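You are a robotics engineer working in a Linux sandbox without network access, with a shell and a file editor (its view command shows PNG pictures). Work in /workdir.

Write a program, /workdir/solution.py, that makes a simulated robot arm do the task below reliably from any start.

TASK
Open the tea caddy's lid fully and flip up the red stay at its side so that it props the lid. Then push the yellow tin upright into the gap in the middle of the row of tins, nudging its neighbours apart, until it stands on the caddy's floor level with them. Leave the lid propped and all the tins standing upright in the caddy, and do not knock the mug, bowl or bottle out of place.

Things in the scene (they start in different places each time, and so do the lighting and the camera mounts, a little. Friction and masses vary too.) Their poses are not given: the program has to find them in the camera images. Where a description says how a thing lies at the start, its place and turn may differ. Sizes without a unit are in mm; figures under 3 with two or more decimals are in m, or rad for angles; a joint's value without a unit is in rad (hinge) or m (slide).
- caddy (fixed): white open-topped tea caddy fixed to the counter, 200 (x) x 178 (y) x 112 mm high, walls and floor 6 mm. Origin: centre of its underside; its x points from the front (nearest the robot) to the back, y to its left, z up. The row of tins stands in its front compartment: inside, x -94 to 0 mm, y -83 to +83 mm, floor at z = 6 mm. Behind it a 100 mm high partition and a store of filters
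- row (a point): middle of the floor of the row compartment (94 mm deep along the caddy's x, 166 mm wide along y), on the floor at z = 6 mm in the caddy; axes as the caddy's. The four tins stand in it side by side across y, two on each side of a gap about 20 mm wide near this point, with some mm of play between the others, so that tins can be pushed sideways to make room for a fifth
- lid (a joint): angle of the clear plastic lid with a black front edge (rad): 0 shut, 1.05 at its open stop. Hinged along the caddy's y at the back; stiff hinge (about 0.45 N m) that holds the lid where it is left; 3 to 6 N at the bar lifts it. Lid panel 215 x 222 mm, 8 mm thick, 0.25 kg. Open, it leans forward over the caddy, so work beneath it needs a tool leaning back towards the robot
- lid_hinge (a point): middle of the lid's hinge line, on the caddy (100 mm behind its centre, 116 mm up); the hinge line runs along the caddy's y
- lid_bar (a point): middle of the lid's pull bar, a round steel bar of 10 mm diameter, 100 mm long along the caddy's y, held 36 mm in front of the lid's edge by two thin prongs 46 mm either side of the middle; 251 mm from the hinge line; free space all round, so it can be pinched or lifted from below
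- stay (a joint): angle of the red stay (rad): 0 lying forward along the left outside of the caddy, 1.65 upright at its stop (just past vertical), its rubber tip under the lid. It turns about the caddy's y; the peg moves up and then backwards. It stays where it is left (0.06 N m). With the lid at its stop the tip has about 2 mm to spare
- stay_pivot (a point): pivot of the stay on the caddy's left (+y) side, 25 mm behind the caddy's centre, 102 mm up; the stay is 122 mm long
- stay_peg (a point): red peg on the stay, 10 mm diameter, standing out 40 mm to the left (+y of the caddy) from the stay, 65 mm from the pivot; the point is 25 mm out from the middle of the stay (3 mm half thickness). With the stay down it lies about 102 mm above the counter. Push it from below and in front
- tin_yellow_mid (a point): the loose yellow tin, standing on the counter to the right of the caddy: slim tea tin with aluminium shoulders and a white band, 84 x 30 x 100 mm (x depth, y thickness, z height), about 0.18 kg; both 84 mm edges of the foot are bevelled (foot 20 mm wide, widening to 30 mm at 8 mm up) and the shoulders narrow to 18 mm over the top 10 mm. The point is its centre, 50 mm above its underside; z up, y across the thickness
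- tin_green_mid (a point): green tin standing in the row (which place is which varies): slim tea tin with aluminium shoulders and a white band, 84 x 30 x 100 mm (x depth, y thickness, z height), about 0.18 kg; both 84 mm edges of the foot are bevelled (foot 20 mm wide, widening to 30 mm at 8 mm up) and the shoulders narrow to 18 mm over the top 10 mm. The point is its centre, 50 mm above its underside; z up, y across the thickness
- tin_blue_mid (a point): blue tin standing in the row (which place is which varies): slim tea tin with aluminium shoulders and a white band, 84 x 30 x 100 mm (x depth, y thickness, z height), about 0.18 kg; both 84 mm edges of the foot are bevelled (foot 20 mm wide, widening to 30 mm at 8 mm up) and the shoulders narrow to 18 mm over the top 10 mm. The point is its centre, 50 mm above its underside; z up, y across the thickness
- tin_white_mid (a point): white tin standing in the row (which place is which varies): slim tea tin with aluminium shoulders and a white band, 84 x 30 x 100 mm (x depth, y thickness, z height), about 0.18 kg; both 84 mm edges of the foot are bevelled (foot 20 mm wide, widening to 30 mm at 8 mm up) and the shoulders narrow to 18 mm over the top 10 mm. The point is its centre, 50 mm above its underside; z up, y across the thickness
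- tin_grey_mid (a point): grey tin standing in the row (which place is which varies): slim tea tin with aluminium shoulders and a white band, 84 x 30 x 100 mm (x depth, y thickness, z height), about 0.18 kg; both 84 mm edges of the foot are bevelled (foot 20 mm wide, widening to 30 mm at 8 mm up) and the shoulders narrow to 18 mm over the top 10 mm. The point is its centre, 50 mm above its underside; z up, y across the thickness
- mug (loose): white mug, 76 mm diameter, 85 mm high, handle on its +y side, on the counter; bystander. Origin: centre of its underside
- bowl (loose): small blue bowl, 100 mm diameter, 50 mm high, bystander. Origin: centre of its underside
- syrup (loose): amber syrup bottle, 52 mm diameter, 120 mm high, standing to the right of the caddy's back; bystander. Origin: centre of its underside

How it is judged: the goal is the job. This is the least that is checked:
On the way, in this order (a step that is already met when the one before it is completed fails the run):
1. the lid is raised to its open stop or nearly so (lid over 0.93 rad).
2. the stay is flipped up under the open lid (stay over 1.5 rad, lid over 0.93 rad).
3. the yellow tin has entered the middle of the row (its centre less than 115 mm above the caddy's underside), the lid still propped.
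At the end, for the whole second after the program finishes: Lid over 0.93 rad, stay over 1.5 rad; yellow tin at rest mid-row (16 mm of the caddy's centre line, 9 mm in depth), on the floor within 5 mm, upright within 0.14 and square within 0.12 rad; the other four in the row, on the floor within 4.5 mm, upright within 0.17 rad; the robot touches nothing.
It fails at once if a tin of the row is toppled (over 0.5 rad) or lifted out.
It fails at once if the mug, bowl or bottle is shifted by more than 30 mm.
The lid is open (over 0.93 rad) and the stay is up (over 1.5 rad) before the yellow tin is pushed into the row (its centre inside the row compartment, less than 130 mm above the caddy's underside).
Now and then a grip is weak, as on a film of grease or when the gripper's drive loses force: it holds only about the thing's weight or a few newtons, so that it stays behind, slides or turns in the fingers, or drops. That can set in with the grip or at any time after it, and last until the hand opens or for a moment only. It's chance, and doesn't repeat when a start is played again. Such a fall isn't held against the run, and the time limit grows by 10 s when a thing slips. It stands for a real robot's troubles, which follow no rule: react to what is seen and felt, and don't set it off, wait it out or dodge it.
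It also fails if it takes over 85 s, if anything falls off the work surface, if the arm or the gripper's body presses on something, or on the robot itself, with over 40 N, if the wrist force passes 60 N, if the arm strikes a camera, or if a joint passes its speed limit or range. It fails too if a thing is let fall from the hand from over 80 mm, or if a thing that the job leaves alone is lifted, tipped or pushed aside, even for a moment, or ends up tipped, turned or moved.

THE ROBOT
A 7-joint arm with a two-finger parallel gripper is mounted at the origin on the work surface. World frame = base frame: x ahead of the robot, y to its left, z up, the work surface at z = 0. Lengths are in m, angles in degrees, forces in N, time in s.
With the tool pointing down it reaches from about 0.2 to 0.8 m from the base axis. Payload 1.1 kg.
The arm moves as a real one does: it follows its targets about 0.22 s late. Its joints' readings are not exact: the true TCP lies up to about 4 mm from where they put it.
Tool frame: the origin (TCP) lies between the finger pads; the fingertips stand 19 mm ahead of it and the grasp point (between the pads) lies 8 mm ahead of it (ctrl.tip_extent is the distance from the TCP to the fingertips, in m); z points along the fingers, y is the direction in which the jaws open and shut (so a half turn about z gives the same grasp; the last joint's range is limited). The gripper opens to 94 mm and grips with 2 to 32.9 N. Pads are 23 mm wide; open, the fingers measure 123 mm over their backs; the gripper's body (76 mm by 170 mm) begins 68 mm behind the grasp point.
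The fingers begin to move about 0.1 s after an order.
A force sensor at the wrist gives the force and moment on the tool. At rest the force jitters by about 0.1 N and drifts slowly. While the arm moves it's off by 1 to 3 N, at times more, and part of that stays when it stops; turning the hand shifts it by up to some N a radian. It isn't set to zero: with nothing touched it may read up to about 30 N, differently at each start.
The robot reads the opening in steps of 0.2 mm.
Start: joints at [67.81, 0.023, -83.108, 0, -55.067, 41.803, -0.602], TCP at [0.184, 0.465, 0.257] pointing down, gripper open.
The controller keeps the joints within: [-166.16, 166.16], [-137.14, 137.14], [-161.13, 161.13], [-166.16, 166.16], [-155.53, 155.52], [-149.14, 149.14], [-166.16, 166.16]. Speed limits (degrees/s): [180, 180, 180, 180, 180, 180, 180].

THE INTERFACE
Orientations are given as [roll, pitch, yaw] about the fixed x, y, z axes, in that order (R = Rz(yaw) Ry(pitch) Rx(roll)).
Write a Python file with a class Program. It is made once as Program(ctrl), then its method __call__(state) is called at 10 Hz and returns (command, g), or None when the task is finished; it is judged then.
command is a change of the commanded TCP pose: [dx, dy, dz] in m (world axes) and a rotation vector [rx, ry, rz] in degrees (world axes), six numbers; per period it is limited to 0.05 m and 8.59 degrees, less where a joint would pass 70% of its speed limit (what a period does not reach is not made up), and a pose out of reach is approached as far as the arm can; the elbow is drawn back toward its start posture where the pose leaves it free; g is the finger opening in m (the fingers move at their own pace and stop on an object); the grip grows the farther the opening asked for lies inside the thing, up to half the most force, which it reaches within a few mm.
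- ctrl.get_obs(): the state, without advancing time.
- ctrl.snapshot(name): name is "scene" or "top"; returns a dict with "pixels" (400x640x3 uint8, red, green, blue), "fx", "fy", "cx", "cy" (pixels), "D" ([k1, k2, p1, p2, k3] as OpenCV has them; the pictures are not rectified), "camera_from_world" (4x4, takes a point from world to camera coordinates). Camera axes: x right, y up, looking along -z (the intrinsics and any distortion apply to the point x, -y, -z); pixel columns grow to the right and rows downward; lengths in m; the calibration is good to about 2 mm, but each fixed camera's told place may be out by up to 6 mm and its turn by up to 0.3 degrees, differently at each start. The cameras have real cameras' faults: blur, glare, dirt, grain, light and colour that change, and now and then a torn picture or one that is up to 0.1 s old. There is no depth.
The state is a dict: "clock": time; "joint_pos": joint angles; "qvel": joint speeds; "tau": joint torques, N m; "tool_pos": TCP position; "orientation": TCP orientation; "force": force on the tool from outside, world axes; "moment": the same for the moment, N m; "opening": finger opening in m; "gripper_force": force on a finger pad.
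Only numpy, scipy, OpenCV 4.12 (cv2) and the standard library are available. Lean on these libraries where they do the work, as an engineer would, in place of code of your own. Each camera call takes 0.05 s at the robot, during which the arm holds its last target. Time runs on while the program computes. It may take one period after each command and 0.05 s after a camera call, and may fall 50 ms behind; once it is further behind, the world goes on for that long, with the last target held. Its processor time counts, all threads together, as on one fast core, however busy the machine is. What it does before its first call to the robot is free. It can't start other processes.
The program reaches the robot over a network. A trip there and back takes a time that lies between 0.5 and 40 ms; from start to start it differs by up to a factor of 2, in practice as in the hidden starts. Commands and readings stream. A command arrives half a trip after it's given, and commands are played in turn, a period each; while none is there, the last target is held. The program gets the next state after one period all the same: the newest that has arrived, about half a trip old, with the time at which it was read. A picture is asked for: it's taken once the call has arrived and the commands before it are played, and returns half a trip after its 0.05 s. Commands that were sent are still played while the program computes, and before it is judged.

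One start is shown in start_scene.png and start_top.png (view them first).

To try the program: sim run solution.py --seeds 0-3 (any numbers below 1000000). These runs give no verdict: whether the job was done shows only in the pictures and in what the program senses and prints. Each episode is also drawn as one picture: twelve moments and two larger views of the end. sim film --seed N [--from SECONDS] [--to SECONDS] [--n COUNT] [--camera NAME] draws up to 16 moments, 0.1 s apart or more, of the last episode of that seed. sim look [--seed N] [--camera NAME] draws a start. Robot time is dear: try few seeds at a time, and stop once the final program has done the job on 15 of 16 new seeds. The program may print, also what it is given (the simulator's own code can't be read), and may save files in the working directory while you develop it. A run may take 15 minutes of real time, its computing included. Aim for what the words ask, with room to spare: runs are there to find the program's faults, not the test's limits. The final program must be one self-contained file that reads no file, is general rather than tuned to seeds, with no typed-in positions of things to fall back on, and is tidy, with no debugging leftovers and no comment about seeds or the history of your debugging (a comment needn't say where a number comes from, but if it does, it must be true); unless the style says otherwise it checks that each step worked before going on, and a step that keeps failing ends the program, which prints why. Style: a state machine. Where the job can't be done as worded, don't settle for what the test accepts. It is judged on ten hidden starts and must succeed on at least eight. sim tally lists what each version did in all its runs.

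View /workdir/start_scene.png

View /workdir/start_top.png

```bash
cd /workdir; ls -la; sim --help; sim run --help; sim film --help; sim look --help; python3 -V; nproc
```

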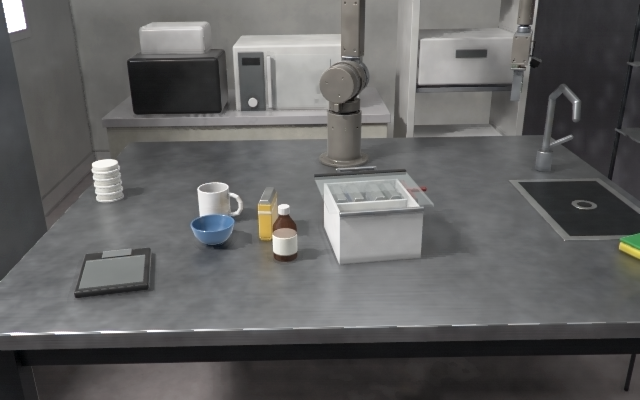

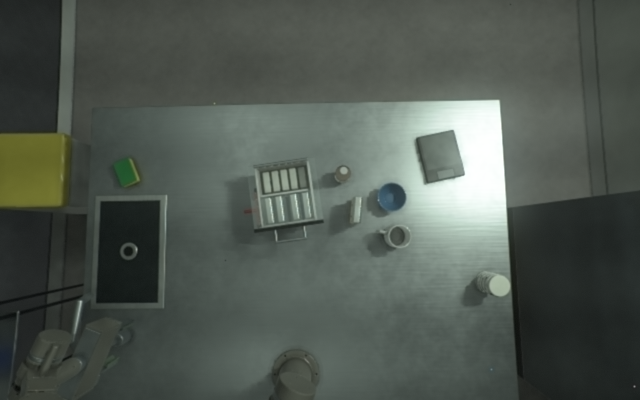

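```text
total 476
drwxr-xr-x  3 agent agent   4096 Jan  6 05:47 .
drwxr-xr-x 23 root  root    4096 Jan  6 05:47 ..
drwxr-xr-x  2 agent agent   4096 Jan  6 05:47 pics
-rw-r--r--  1 agent agent 253455 Jan  1  1970 start_scene.png
-rw-r--r--  1 agent agent 219970 Jan  1  1970 start_top.png
usage: sim [-h] {run,look,film,tally} ...

positional arguments:
  {run,look,film,tally}

options:
  -h, --help            show this help message and exit
usage: sim run [-h] [--seeds SEEDS] [--film] program

positional arguments:
  program

options:
  -h, --help     show this help message and exit
  --seeds SEEDS
  --film
usage: sim film [-h] [--seed SEED] [--from START] [--to STOP] [--n N]
                [--camera CAMERA]

options:
  -h, --help       show this help message and exit
  --seed SEED
  --from START
  --to STOP
  --n N
  --camera CAMERA
usage: sim look [-h] [--seed SEED] [--camera CAMERA]

options:
  -h, --help       show this help message and exit
  --seed SEED
  --camera CAMERA
Python 3.13.15
4
```

```bash
cd /workdir; mkdir -p data; cat > grab.py <<'E'
import numpy as np, pickle, os, time
class Program:
    def __init__(s, ctrl):
        s.c=ctrl
    def __call__(s, st):
        d={'st':st}
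        for n in ('scene','top'):
            d[n]=[s.c.snapshot(n) for _ in range(4)]
        k=len([f for f in os.listdir('data') if f.startswith('s')])
        pickle.dump(d,open(f'data/s{k}.pkl','wb'))
        print(k,st, s.c.tip_extent, [a for a in dir(s.c) if a[0]!='_'])
        for n in ('scene','top'): print({a:b for a,b in d[n][0].items() if a!='pixels'})
        return None
E
time sim run grab.py --seeds 0-7 | head -120; ls data pics; python3 -c "import matplotlib"; pip list 2>/dev/null
```

```text
seed 0: ran (2.02 s)
  peaks (forces smoothed over 0.04 s; joint_speed as a share of its limit): {'wrist_N': 0.02, 'joint_speed': 0.0}
  printed:
    3 {'clock': 0.0, 'joint_pos': array([ 6.78093792e+01,  5.62837012e-02, -8.31657807e+01,  5.31939980e-03,
           -5.50797294e+01,  4.18026703e+01, -6.01288484e-01]), 'qvel': array([-0.13360968, -0.07011577, -0.05629582, -0.00350807,  0.01039715,
            0.19414356,  0.03218712]), 'tau': array([-2.38121274e-02, -1.58274919e+01,  2.05788329e+01, -4.44749179e-01,
            1.35050230e+00, -3.70893648e-03,  2.29973267e-02]), 'tool_pos': array([0.18377508, 0.46455756, 0.25667579]), 'orientation': array([ 1.79993622e+02, -1.04402870e-01, -1.11588694e+02]), 'force': array([ 2.41783042,  4.65631208, -7.79991203]), 'moment': array([ 0.20373548, -0.02368778,  0.04780426]), 'gripper_force': 0.0, 'opening': 0.094068} 0.019 ['PlanningError', 'get_obs', 'snapshot', 'tip_extent']
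    {'fx': 608.6, 'fy': 608.6, 'cx': 311.6, 'cy': 203.0, 'D': array([0.0161, 0.    , 0.    , 0.    , 0.    ]), 'camera_from_world': array([[ 1.29469775e-02,  9.99893055e-01,  6.80103008e-03,
             7.71354886e-02],
           [-3.88010861e-01, -1.24476156e-03,  9.21653960e-01,
             1.30030147e-01],
           [ 9.21563860e-01, -1.45715066e-02,  3.87953249e-01,
            -1.94821227e+00],
           [ 0.00000000e+00,  0.00000000e+00,  0.00000000e+00,
             1.00000000e+00]])}
    {'fx': 352.73333333333335, 'fy': 352.73333333333335, 'cx': 319.5, 'cy': 199.5, 'D': array([-0.05,  0.06,  0.  ,  0.  ,  0.  ]), 'camera_from_world': array([[-0.00734808, -0.99997089,  0.00205728, -0.0975313 ],
           [ 0.99605666, -0.00713738,  0.08843179, -0.60004955],
           [-0.08841453,  0.00269897,  0.99608011, -1.19448279],
           [ 0.        ,  0.        ,  0.        ,  1.        ]])}
seed 1: ran (2.0 s)
  peaks (forces smoothed over 0.04 s; joint_speed as a share of its limit): {'wrist_N': 0.02, 'joint_speed': 0.0}
  printed:
    2 {'clock': 0.0, 'joint_pos': array([ 6.78095842e+01,  5.64715546e-02, -8.31660666e+01,  5.11536548e-03,
           -5.50796714e+01,  4.18032125e+01, -6.01693640e-01]), 'qvel': array([-0.11446154, -0.02148633,  0.19352894,  0.10977142,  0.02683404,
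            0.09474973,  0.06970183]), 'tau': array([-2.04587178e-02, -1.58025393e+01,  2.05908286e+01, -4.15045956e-01,
            1.37272972e+00,  5.87459183e-03,  2.26066368e-02]), 'tool_pos': array([0.18377321, 0.46455414, 0.25667177]), 'orientation': array([ 1.79993814e+02, -1.05362894e-01, -1.11588108e+02]), 'force': array([ 0.69595531, -4.43240875, -2.01113501]), 'moment': array([ 0.00625468, -0.02920948,  0.05607513]), 'gripper_force': 0.0, 'opening': 0.094068} 0.019 ['PlanningError', 'get_obs', 'snapshot', 'tip_extent']
    {'fx': 608.6, 'fy': 608.6, 'cx': 311.6, 'cy': 203.0, 'D': array([0.0161, 0.    , 0.    , 0.    , 0.    ]), 'camera_from_world': array([[ 0.03476548,  0.99935478,  0.00902181,  0.05706462],
           [-0.36939165,  0.00446133,  0.9292631 ,  0.1282338 ],
           [ 0.92862327, -0.03563886,  0.36930841, -1.94079271],
           [ 0.        ,  0.        ,  0.        ,  1.        ]])}
    {'fx': 352.73333333333335, 'fy': 352.73333333333335, 'cx': 319.5, 'cy': 199.5, 'D': array([-0.05,  0.06,  0.  ,  0.  ,  0.  ]), 'camera_from_world': array([[-2.01068070e-02, -9.99794155e-01, -2.71380652e-03,
            -7.50384826e-02],
           [ 9.94980222e-01, -2.02759916e-02,  9.79961285e-02,
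            -5.97136243e-01],
           [-9.80309816e-02, -7.29794572e-04,  9.95183096e-01,
            -1.21164704e+00],
           [ 0.00000000e+00,  0.00000000e+00,  0.00000000e+00,
             1.00000000e+00]])}
seed 2: ran (2.0 s)
  peaks (forces smoothed over 0.04 s; joint_speed as a share of its limit): {'wrist_N': 0.02, 'joint_speed': 0.0}
  printed:
    1 {'clock': 0.0, 'joint_pos': array([ 6.78098601e+01,  5.64785707e-02, -8.31659347e+01,  5.30028494e-03,
           -5.50798945e+01,  4.18033770e+01, -6.01557034e-01]), 'qvel': array([ 0.07896094,  0.03075871,  0.13062195, -0.0989703 ,  0.01066944,
            0.02793609,  0.029225  ]), 'tau': array([-2.42622810e-02, -1.58254430e+01,  2.05535350e+01, -4.45021353e-01,
            1.35733832e+00, -2.01544226e-03, -3.99280388e-03]), 'tool_pos': array([0.18376928, 0.46455409, 0.25667253]), 'orientation': array([ 1.79993627e+02, -1.05623606e-01, -1.11587947e+02]), 'force': array([-0.1806923 , -1.69444129, -6.69192006]), 'moment': array([-0.03231916, -0.08990534,  0.02280195]), 'gripper_force': 0.0, 'opening': 0.094068} 0.019 ['PlanningError', 'get_obs', 'snapshot', 'tip_extent']
    {'fx': 608.6, 'fy': 608.6, 'cx': 311.6, 'cy': 203.0, 'D': array([0.0161, 0.    , 0.    , 0.    , 0.    ]), 'camera_from_world': array([[ 7.64412013e-03,  9.99732633e-01, -2.18227096e-02,
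             9.84770699e-02],
           [-3.83366533e-01,  2.30857485e-02,  9.23307722e-01,
             1.43373848e-01],
           [ 9.23564653e-01,  1.30822138e-03,  3.83440504e-01,
            -1.95974674e+00],
           [ 0.00000000e+00,  0.00000000e+00,  0.00000000e+00,
             1.00000000e+00]])}
    {'fx': 352.73333333333335, 'fy': 352.73333333333335, 'cx': 319.5, 'cy': 199.5, 'D': array([-0.05,  0.06,  0.  ,  0.  ,  0.  ]), 'camera_from_world': array([[ 0.01456995, -0.99955422,  0.02605916, -0.11117872],
           [ 0.99550967,  0.01693902,  0.09313198, -0.60012252],
           [-0.09353188,  0.02458522,  0.99531269, -1.21634702],
           [ 0.        ,  0.        ,  0.        ,  1.        ]])}
seed 3: ran (2.02 s)
  peaks (forces smoothed over 0.04 s; joint_speed as a share of its limit): {'wrist_N': 0.02, 'joint_speed': 0.0}
  printed:
    0 {'clock': 0.0, 'joint_pos': array([ 6.78096613e+01,  5.64416885e-02, -8.31661394e+01,  5.27699050e-03,
           -5.50793956e+01,  4.18031045e+01, -6.01492398e-01]), 'qvel': array([ 0.01061003,  0.05660205,  0.02630871, -0.06848244, -0.0527703 ,
           -0.08431746,  0.0121489 ]), 'tau': array([ 1.07106379e-03, -1.58147874e+01,  2.05665624e+01, -4.67809340e-01,
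            1.35668960e+00,  1.24676453e-02,  2.78143412e-02]), 'tool_pos': array([0.18377232, 0.46455655, 0.25667177]), 'orientation': array([ 1.79993657e+02, -1.05020393e-01, -1.11588213e+02]), 'force': array([ 2.19580178, -0.008831  ,  0.20505644]), 'moment': array([-0.00301413, -0.02913278,  0.012138  ]), 'gripper_force': 0.0, 'opening': 0.094068} 0.019 ['PlanningError', 'get_obs', 'snapshot', 'tip_extent']
    {'fx': 608.6, 'fy': 608.6, 'cx': 311.6, 'cy': 203.0, 'D': array([0.0161, 0.    , 0.    , 0.    , 0.    ]), 'camera_from_world': array([[ 0.01364215,  0.99988167, -0.0071094 ,  0.09362893],
           [-0.38583241,  0.01182335,  0.92249312,  0.14606651],
           [ 0.92246802, -0.00984175,  0.38594805, -1.96029422],
           [ 0.        ,  0.        ,  0.        ,  1.        ]])}
    {'fx': 352.73333333333335, 'fy': 352.73333333333335, 'cx': 319.5, 'cy': 199.5, 'D': array([-0.05,  0.06,  0.  ,  0.  ,  0.  ]), 'camera_from_world': array([[ 0.02339149, -0.99968901, -0.00864383, -0.08850603],
           [ 0.99772368,  0.02279675,  0.06346476, -0.57579501],
           [-0.06324797, -0.01010869,  0.99794665, -1.23710634],
           [ 0.        ,  0.        ,  0.        ,  1.        ]])}
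seed 4: ran (2.02 s)
  peaks (forces smoothed over 0.04 s; joint_speed as a share of its limit): {'wrist_N': 0.02, 'joint_speed': 0.0}
  printed:
    5 {'clock': 0.0, 'joint_pos': array([ 6.78096325e+01,  5.64801844e-02, -8.31659926e+01,  5.44135035e-03,
           -5.50796287e+01,  4.18030905e+01, -6.01937214e-01]), 'qvel': array([-0.0405253 , -0.07403357, -0.00796544,  0.02737413, -0.00254932,
           -0.03087436,  0.01180939]), 'tau': array([-1.53076242e-02, -1.58456372e+01,  2.05574440e+01, -4.40445346e-01,
            1.34533837e+00,  3.08340852e-02, -1.00375566e-02]), 'tool_pos': array([0.18377131, 0.4645563 , 0.25667237]), 'orientation': array([ 1.79993492e+02, -1.05129417e-01, -1.11587777e+02]), 'force': array([-5.46485392, -0.45706761, -1.65303728]), 'moment': array([-0.02640632,  0.15744889,  0.06816862]), 'gripper_force': 0.0, 'opening': 0.094068} 0.019 ['PlanningError', 'get_obs', 'snapshot', 'tip_extent']
    {'fx': 608.6, 'fy': 608.6, 'cx': 311.6, 'cy': 203.0, 'D': array([0.0161, 0.    , 0.    , 0.    , 0.    ]), 'camera_from_world': array([[ 0.01678297,  0.99981773, -0.00910169,  0.06396841],
           [-0.36823555,  0.01464384,  0.9296172 ,  0.10823807],
           [ 0.92958104, -0.01225017,  0.3684142 , -1.96021255],
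           [ 0.        ,  0.        ,  0.        ,  1.        ]])}
    {'fx': 352.73333333333335, 'fy': 352.73333333333335, 'cx': 319.5, 'cy': 199.5, 'D': array([-0.05,  0.06,  0.  ,  0.  ,  0.  ]), 'camera_from_world': array([[ 0.01201946, -0.99981872, -0.01476687, -0.08809032],
           [ 0.99479026,  0.01046131,  0.10140464, -0.59990681],
           [-0.10123178, -0.01590877,  0.99473566, -1.21437327],
           [ 0.        ,  0.        ,  0.        ,  1.        ]])}
seed 5: ran (1.99 s)
  peaks (forces smoothed over 0.04 s; joint_speed as a share of its limit): {'wrist_N': 0.02, 'joint_speed': 0.0}
  printed:
    6 {'clock': 0.0, 'joint_pos': array([ 6.78096767e+01,  5.62628363e-02, -8.31660459e+01,  4.96440095e-03,
           -5.50795897e+01,  4.18028330e+01, -6.01999298e-01]), 'qvel': array([-0.06689189, -0.13195786,  0.09196863, -0.00554933,  0.00494812,
           -0.16979481, -0.06411017]), 'tau': array([-4.89997713e-03, -1.58516977e+01,  2.05803134e+01, -4.79294853e-01,
            1.34083563e+00, -8.21236818e-03,  3.31800860e-02]), 'tool_pos': array([0.18377432, 0.46455635, 0.2566739 ]), 'orientation': array([ 1.79993970e+02, -1.04673869e-01, -1.11587728e+02]), 'force': array([ 1.06936068, -5.47815277, -1.06975651]), 'moment': array([-0.34741392, -0.02221682, -0.22414325]), 'gripper_force': 0.0, 'opening': 0.094068} 0.019 ['PlanningError', 'get_obs', 'snapshot', 'tip_extent']
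    {'fx': 608.6, 'fy': 608.6, 'cx': 311.6, 'cy': 203.0, 'D': array([0.0161, 0.    , 0.    , 0.    , 0.    ]), 'camera_from_world': array([[ 0.00869626,  0.99976092,  0.02006164,  0.08896736],
           [-0.37554327, -0.01532852,  0.92667809,  0.11763417],
           [ 0.92676406, -0.01559265,  0.37532019, -1.9506422 ],
           [ 0.        ,  0.        ,  0.        ,  1.        ]])}
    {'fx': 352.73333333333335, 'fy': 352.73333333333335, 'cx': 319.5, 'cy': 199.5, 'D': array([-0.05,  0.06,  0.  ,  0.  ,  0.  ]), 'camera_from_world': array([[-0.01618835, -0.99971759,  0.01739774, -0.09015561],
           [ 0.99637264, -0.01467546,  0.08382235, -0.58837985],
           [-0.08354336,  0.01869158,  0.99632883, -1.20873537],
           [ 0.        ,  0.        ,  0.        ,  1.        ]])}
seed 6: ran (1.92 s)
  peaks (forces smoothed over 0.04 s; joint_speed as a share of its limit): {'wrist_N': 0.02, 'joint_speed': 0.0}
  printed:
    4 {'clock': 0.0, 'joint_pos': array([ 6.78093608e+01,  5.62291689e-02, -8.31660533e+01,  5.18905263e-03,
           -5.50799626e+01,  4.18033416e+01, -6.01644642e-01]), 'qvel': array([ 0.00596653, -0.08428442,  0.01036381,  0.03705972, -0.02611895,
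           -0.03887446,  0.02420998]), 'tau': array([ 5.85335147e-03, -1.58038324e+01,  2.05798978e+01, -4.40272926e-01,
            1.32980973e+00,  1.07749036e-02,  5.18525127e-03]), 'tool_pos': array([0.18377364, 0.46455133, 0.25667358]), 'orientation': array([ 1.79993739e+02, -1.05526687e-01, -1.11588372e+02]), 'force': array([-2.43440422,  6.193455  ,  0.69020818]), 'moment': array([ 0.20686799,  0.08546931, -0.03678828]), 'gripper_force': 0.0, 'opening': 0.094068} 0.019 ['PlanningError', 'get_obs', 'snapshot', 'tip_extent']
    {'fx': 608.6, 'fy': 608.6, 'cx': 311.6, 'cy': 203.0, 'D': array([0.0161, 0.    , 0.    , 0.    , 0.    ]), 'camera_from_world': array([[ 0.02324166,  0.99972608,  0.00275545,  0.06647533],
           [-0.38471175,  0.00639978,  0.92301458,  0.13144588],
           [ 0.92274411, -0.02251245,  0.38475511, -1.94798878],
           [ 0.        ,  0.        ,  0.        ,  1.        ]])}
    {'fx': 352.73333333333335, 'fy': 352.73333333333335, 'cx': 319.5, 'cy': 199.5, 'D': array([-0.05,  0.06,  0.  ,  0.  ,  0.  ]), 'camera_from_world': array([[ 0.01272098, -0.99991568,  0.00260771, -0.1119404 ],
           [ 0.99730768,  0.01287607,  0.07219146, -0.59906728],
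           [-0.07221895,  0.00168234,  0.99738738, -1.21723538],
           [ 0.        ,  0.        ,  0.        ,  1.        ]])}
seed 7: ran (1.98 s)
  peaks (forces smoothed over 0.04 s; joint_speed as a share of its limit): {'wrist_N': 0.02, 'joint_speed': 0.0}
  printed:
data:
s0.pkl
s1.pkl
s2.pkl
s3.pkl
s4.pkl
s5.pkl
s6.pkl
s7.pkl

pics:

real	0m21.873s
user	0m0.046s
sys	0m0.008s
Traceback (most recent call last):
  File "<string>", line 1, in <module>
    import matplotlib
ModuleNotFoundError: No module named 'matplotlib'
```

```bash
cd /workdir; cat > v.py <<'E'
import numpy as np, cv2, pickle
def proj(s,P):
    P=np.atleast_2d(P); T=s['camera_from_world']; q=P@T[:3,:3].T+T[:3,3]
    x=q[:,0]/-q[:,2]; y=q[:,1]/q[:,2]; r=x*x+y*y; k=1+s['D'][0]*r+s['D'][1]*r*r
    return np.c_[s['fx']*x*k+s['cx'],s['fy']*y*k+s['cy']]
if __name__=='__main__':
  for n,box in (('top',(220,130,440,270)),('scene',(190,140,480,290))):
    ims=[]
    for k in range(8):
        d=pickle.load(open(f'data/s{k}.pkl','rb'))
        im=np.median([s['pixels'] for s in d[n]],0).astype(np.uint8)
        c=im[box[1]:box[3],box[0]:box[2],::-1]
        ims.append(cv2.resize(c,None,fx=4 if n=='top' else 3,fy=4 if n=='top' else 3,interpolation=cv2.INTER_CUBIC))
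        print(n,np.linalg.inv(d[n][0]['camera_from_world'])[:3,3])
    cv2.imwrite(f'm_{n}.png',np.vstack([np.hstack(ims[i:i+2]) for i in range(0,8,2)]))
E
python3 v.py; sim look --seed 0 --camera foo; ls pics
```

View /workdir/m_top.png

View /workdir/m_scene.png

```text
top [ 0.49831013 -0.08785776  1.27034379]
top [ 0.48528041 -0.07105951  1.26943345]
top [ 0.47385102 -0.08801482  1.26412405]
top [ 0.49135704 -0.09858737  1.24306465]
top [ 0.51097093 -0.10216953  1.25759466]
top [ 0.47490709 -0.10111772  1.26751291]
top [ 0.48380431 -0.07617172  1.25518577]
top [ 0.4706473 -0.0974419  1.2481403]
scene [ 1.86338861 -0.11463758  0.62249202]
scene [ 1.86416478 -0.09919685  0.62121713]
scene [ 1.84764988 -0.12676754  0.59707331]
scene [ 1.84485646 -0.10535377  0.63544788]
scene [ 1.84651895 -0.11115234  0.627989  ]
scene [ 1.86095995 -0.0895547   0.62213238]
scene [ 1.85118812 -0.11755862  0.62132156]
scene [ 1.83910544 -0.12253497  0.59641216]
refused: cameras: scene, top
```

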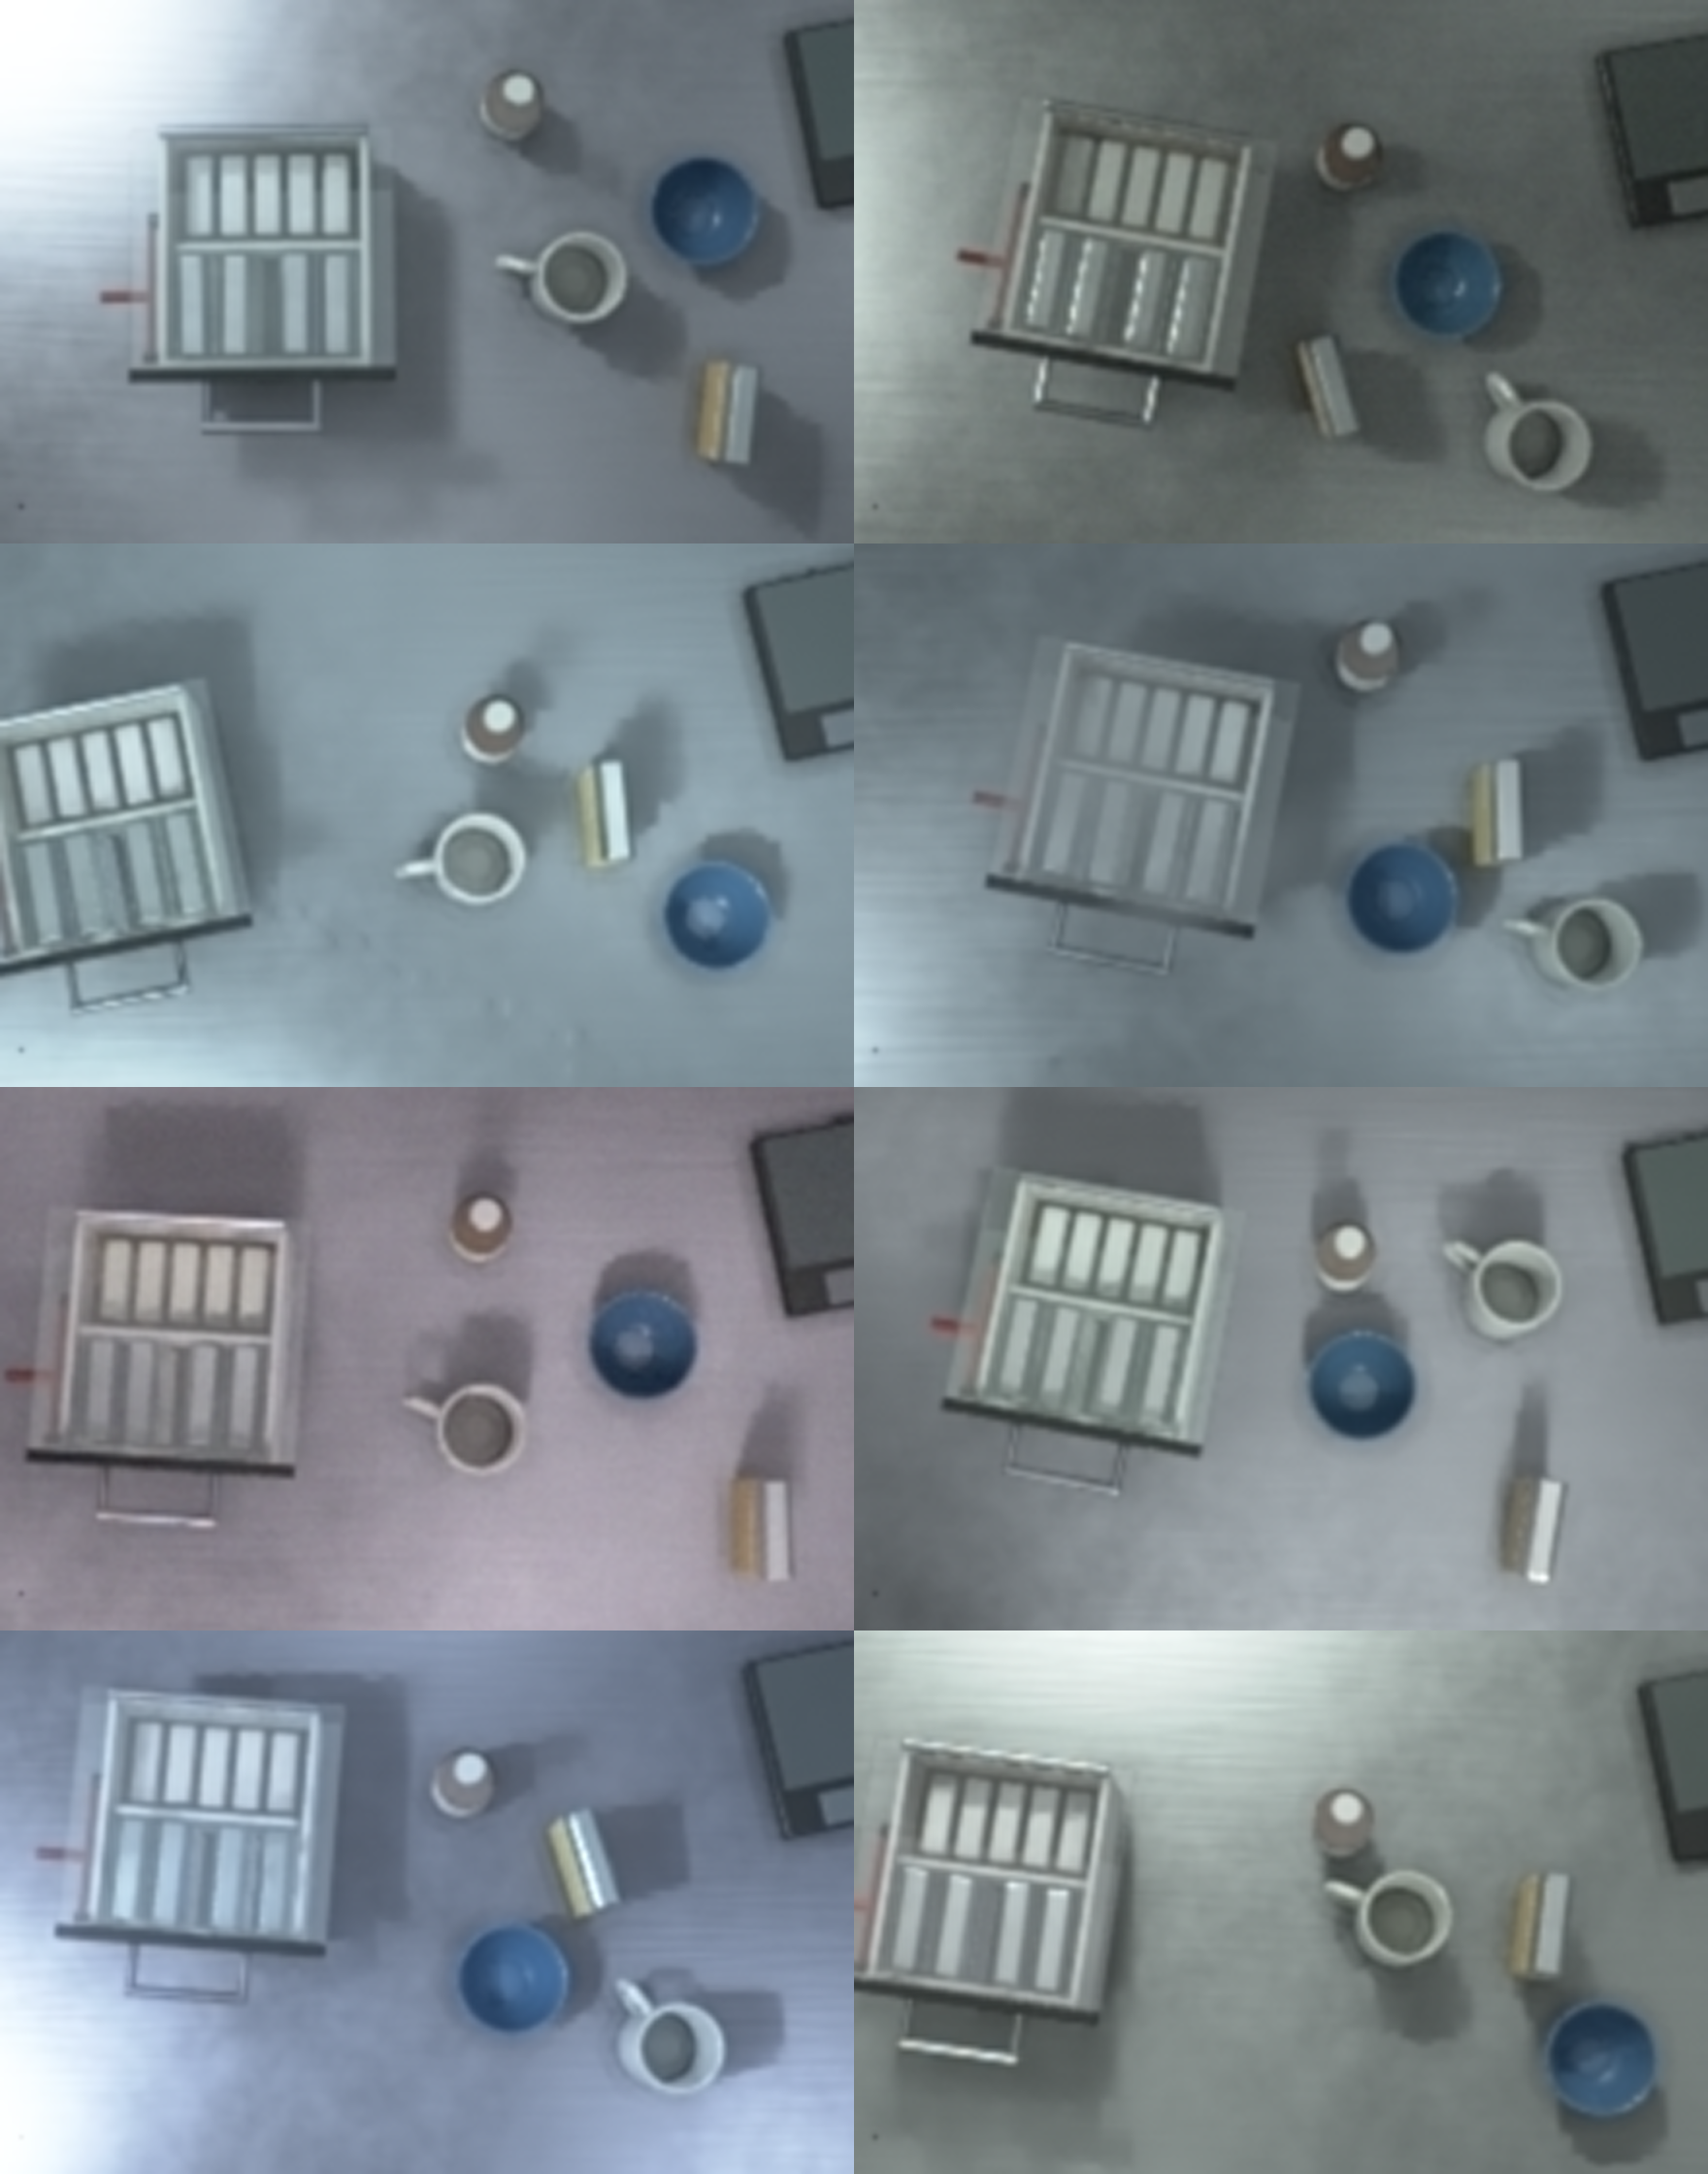

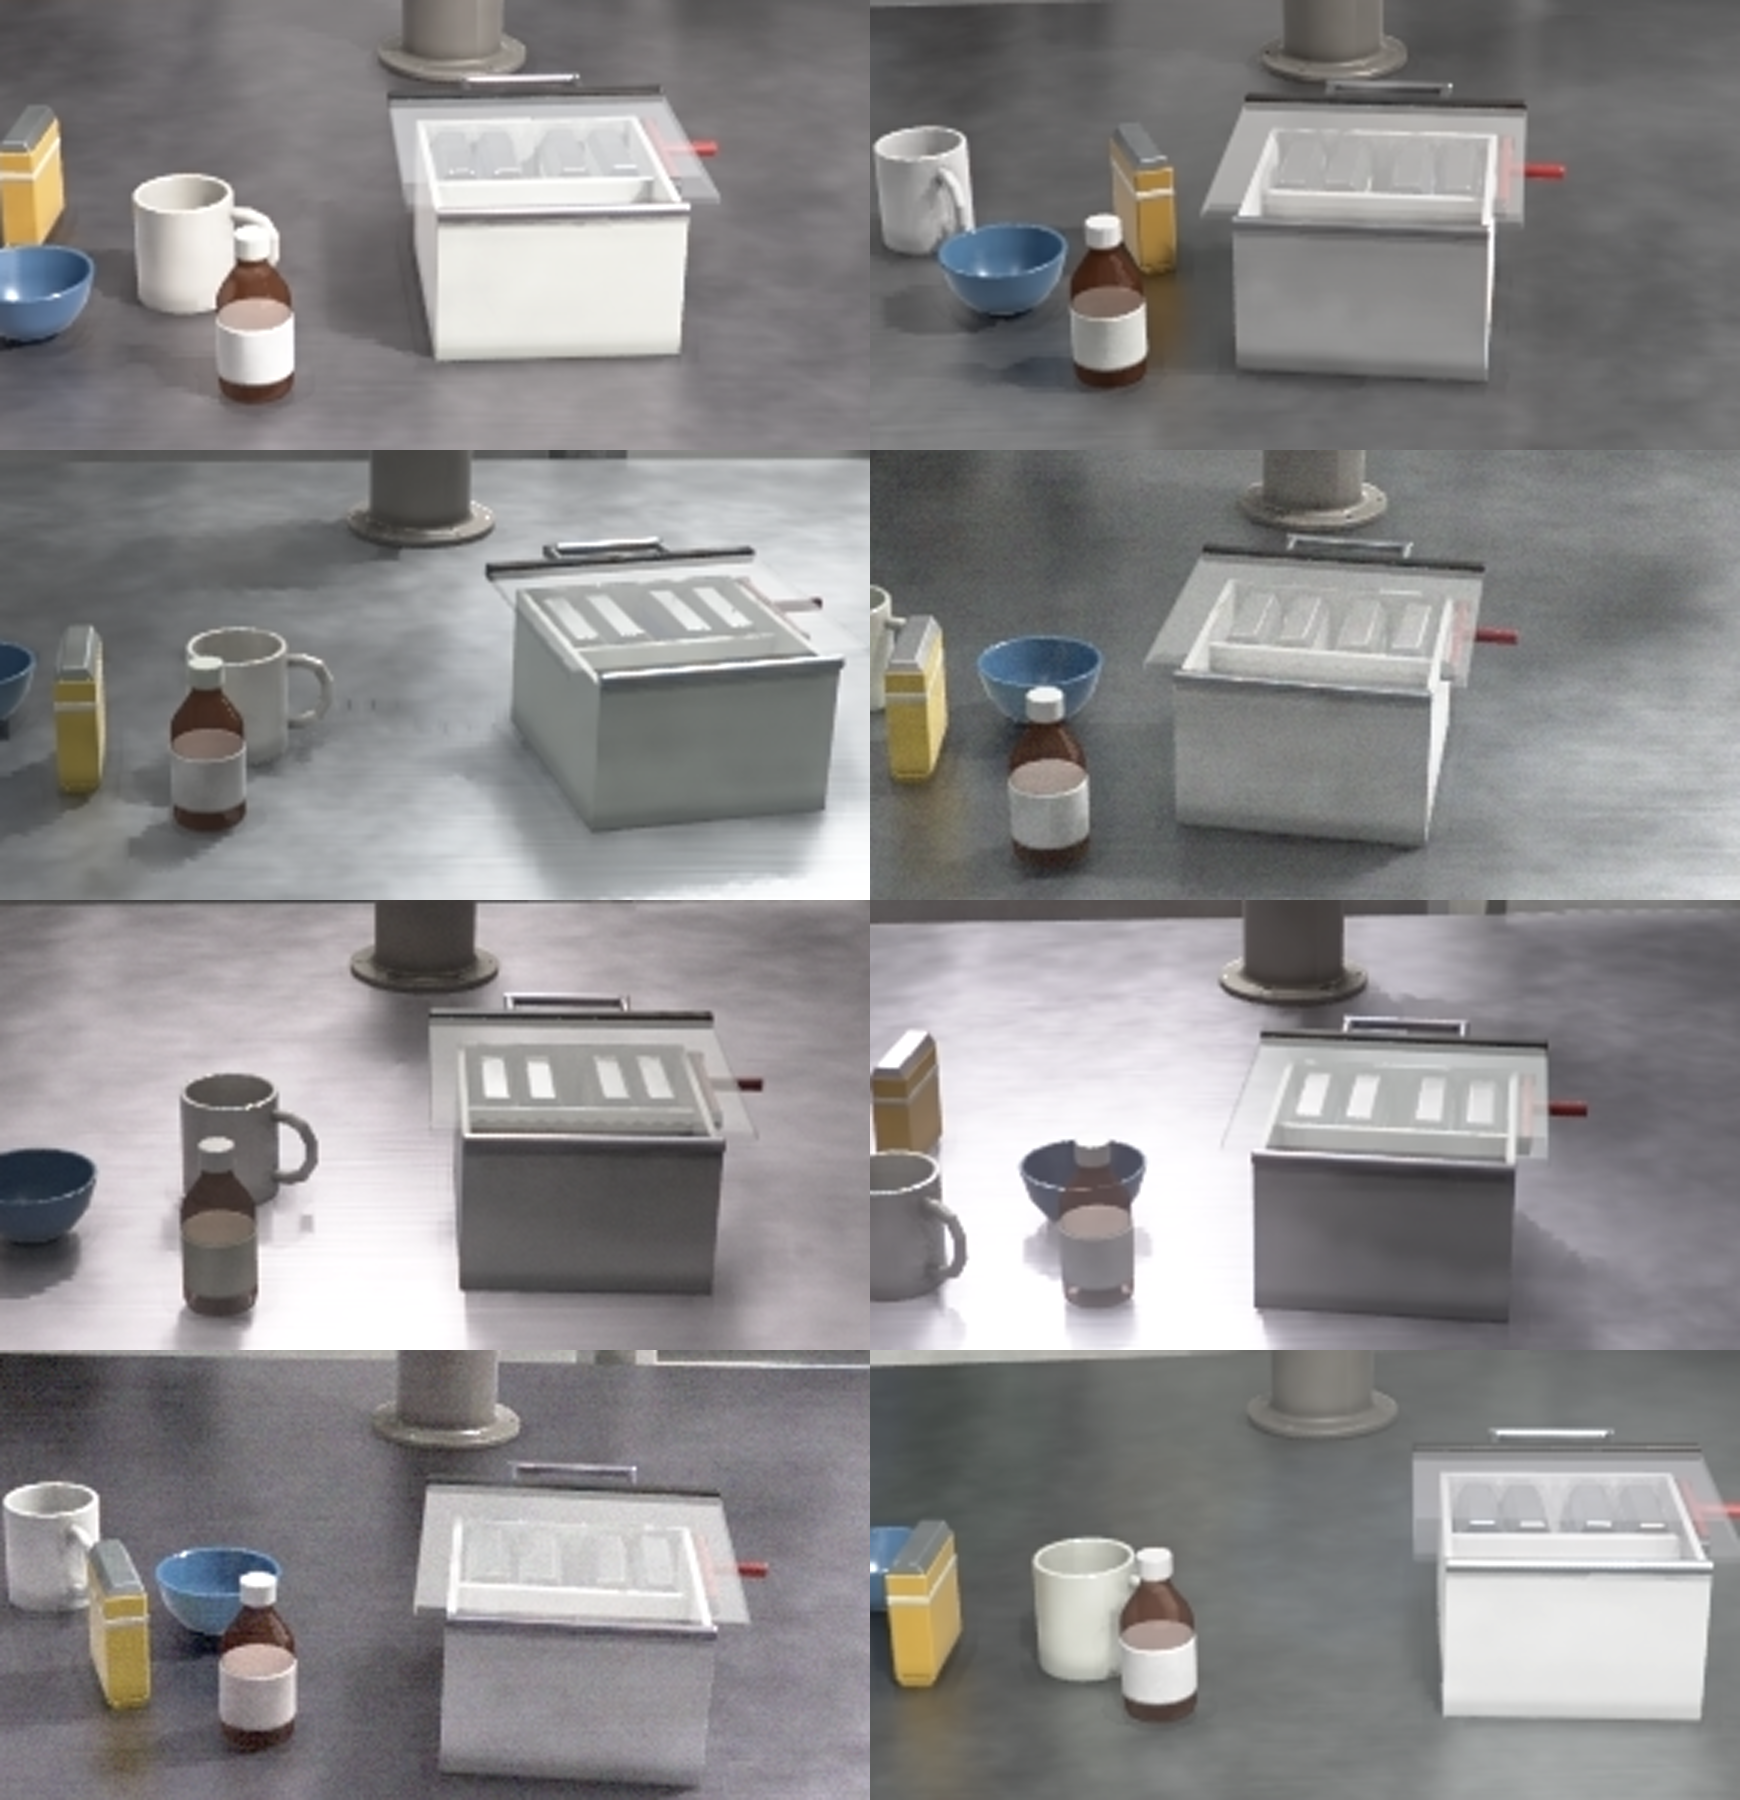

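```bash
cd /workdir; cat > t1.py <<'E'
import numpy as np, pickle
from scipy.spatial.transform import Rotation as Ro
def R(yaw,t): return Ro.from_euler('z',yaw,degrees=True)*Ro.from_euler('y',180-t,degrees=True)
class Program:
    def __init__(s, ctrl):
        s.c=ctrl; s.g=s.run(); s.log=[]; s.pics=[]
    def __call__(s, st):
        s.st=st; s.log.append(st)
        return next(s.g,None)
    def move(s,p,r,T,g):
        n=int(T*10); p0,r0=s.p,s.r; dv=(r*r0.inv()).as_rotvec(degrees=True); u0=0
        for i in range(1,n+1):
            u=i/n; u=u*u*(3-2*u)
            yield np.r_[(np.array(p)-p0)*(u-u0),dv*(u-u0)],g
            u0=u
        s.p,s.r=np.array(p),r
        for i in range(7): yield np.zeros(6),g
        st=s.st
        print(round(st['clock'],1),p,((st['tool_pos']-s.p)*1000).round(1),(Ro.from_euler('xyz',st['orientation'],degrees=True)*r.inv()).as_rotvec(degrees=True).round(2),st['joint_pos'].round(0),st['force'].round(1),st['opening'])
        s.pics.append((st,s.c.snapshot('scene'),s.c.snapshot('top')))
    def run(s):
        s.p=s.st['tool_pos'].copy(); s.r=Ro.from_euler('xyz',s.st['orientation'],degrees=True)
        yield from s.move([.33,.08,.22],R(0,50),2.5,0.094)
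        yield from s.move([.33,.08,.10],R(14,50),1.2,0.)
        yield from s.move([.33,.0,.10],R(-14,55),1.5,0.)
        yield from s.move([.5,.0,.33],R(-14,50),1.5,0.)
        yield from s.move([.5,.27,.22],R(-14,50),1.8,0.094)
        yield from s.move([.45,-.3,.25],R(20,30),3,0.05)
        yield from s.move([.75,-.1,.25],R(90,0),2.5,0.094)
        pickle.dump((s.log,s.pics),open('data/t1.pkl','wb'))
E
sim run t1.py --seeds 0; ls pics
```

```bash
cd /workdir; cat > r.py <<'E'
from v import *
import time
def rect(s,im,z,x0,x1,y0,y1,res,pose=(0,0,0)):
    xs=np.arange(x1,x0,-res); ys=np.arange(y1,y0,-res)
    X,Y=np.meshgrid(xs,ys,indexing='ij'); c,sn=np.cos(pose[2]),np.sin(pose[2])
    P=np.c_[(pose[0]+c*X-sn*Y).ravel(),(pose[1]+sn*X+c*Y).ravel(),np.full(X.size,z)]
    uv=proj(s,P).astype(np.float32).reshape(*X.shape,2)
    return cv2.remap(im,uv,None,cv2.INTER_CUBIC),xs,ys
if __name__=='__main__':
  outs=[]
  for k in range(8):
    d=pickle.load(open(f'data/s{k}.pkl','rb')); s=d['top'][0]
    im=np.median([s['pixels'] for s in d['top']],0).astype(np.float32)
    L=np.log(im.mean(2)+8)
    r,xs,ys=rect(s,L,.115,.25,.85,-.35,.4,.002)
    r=cv2.GaussianBlur(r,(0,0),1)-cv2.GaussianBlur(r,(0,0),4)
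    best=(-1,)
    for yaw in np.radians(np.arange(-30,30.1,.5)):
        T=np.zeros((161,161),np.float32); c,sn=np.cos(yaw),np.sin(yaw)
        for a,b,w,t in (((-111,-111),(-111,111),-2,4),((-97,86),(97,86),1,3),((-97,-86),(97,-86),1,3),((3,-86),(3,86),1,3)):
            f=lambda p:(int((80-(sn*p[0]+c*p[1])/2)*16),int((80-(c*p[0]-sn*p[1])/2)*16))
            cv2.line(T,f(a),f(b),w,t,8,4)
        m=cv2.matchTemplate(r,T,cv2.TM_CCORR_NORMED); _,v,_,l=cv2.minMaxLoc(m)
        if v>best[0]: best=(v,xs[l[1]+80],ys[l[0]+80],yaw)
    print(k,np.round(best,3))
    outs.append(rect(s,im,.115,-.18,.14,-.16,.16,.0008,best[1:])[0])
  m=np.mean(outs,0); m=(m-m.min())/(m.max()-m.min())*255
  cv2.imwrite('o.png',np.vstack([np.hstack((outs+[m])[i:i+3]) for i in (0,3,6)])[:,:,::-1].clip(0,255))
  m=cv2.resize(m,None,fx=3,fy=3).clip(0,255).astype(np.uint8)[:,:,::-1].copy()
  for v in range(-180,161,20):
    p=int((160-v)/.8*3+1); cv2.line(m,(p,0),(p,20),(0,255,255)); cv2.putText(m,str(v),(p-10,35),0,.4,(0,255,255))
    p=int((140-v)/.8*3+1); cv2.line(m,(0,p),(20,p),(0,255,255)); cv2.putText(m,str(v),(22,p+3),0,.4,(0,255,255))
  cv2.imwrite('o2.png',m)
E
python3 r.py
```

View /workdir/o2.png

```text
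seed 0: ran (21.5 s)
  peaks (forces smoothed over 0.04 s; joint_speed as a share of its limit): {'wrist_N': 0.75, 'joint_speed': 0.68}
  printed:
    3.2 [0.33, 0.08, 0.22] [ 0.1  0.3 -0.3] [ 0.01 -0.1   0.01] [  69.  -81. -148.  -46.  -81.    8.   60.] [ 5.4  0.1 -3.5] 0.094068
    5.3 [0.33, 0.08, 0.1] [-0.   0.7  1.9] [-0.09 -0.16  0.07] [  27.  -57. -152.  -17.  -97.  -60.   22.] [ 4.9  1.  -3.2] 0.000402
    7.7 [0.33, 0.0, 0.1] [-5.3  5.9 -7.8] [0.46 3.57 3.97] [  70.  -40. -161.  -59. -115.  -51.  110.] [ 5.6 -0.3 -3.2] 0.000402
    10.0 [0.5, 0.0, 0.33] [ -5.5   5.8 -11.3] [0.17 4.07 4.12] [  16.  -24. -104.  -22.  -91.  -32.   30.] [ 5.7 -0.5 -3.6] 0.000402
    12.7 [0.5, 0.27, 0.22] [-4.6  8.2 -7.6] [0.76 3.46 4.09] [  56.   -6. -108.  -47.  -59.    5.   83.] [ 5.8 -0.6 -3.4] 0.094068
    16.6 [0.45, -0.3, 0.25] [-4.9  7.2 -7.6] [-0.1   3.69  3.68] [-52.  -2. -91.  26. -56.  29. -76.] [ 5.9  2.3 -5.2] 0.050049
    20.0 [0.75, -0.1, 0.25] [-4.1  7.2 -6.5] [-3.55  2.68  2.56] [ -6.  47. -30.  -4. -36.  70. -99.] [ 0.   4.7 -8. ] 0.094068
seed 0 drawn, picture: /workdir/pics/film_9_0.png
1 run
film_9_0.png
```

```text
0 [0.423 0.592 0.03  0.026]
1 [ 0.454  0.624 -0.004 -0.166]
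2 [0.405 0.59  0.156 0.175]
3 [ 0.431  0.624 -0.024 -0.201]
4 [ 0.453  0.614  0.076 -0.052]
5 [ 0.419  0.64   0.038 -0.183]
6 [ 0.427  0.66   0.054 -0.096]
7 [ 0.38   0.606  0.132 -0.113]
[ WARN:0@2.926] global loadsave.cpp:1063 imwrite_ Unsupported depth image for selected encoder is fallbacked to CV_8U.
```

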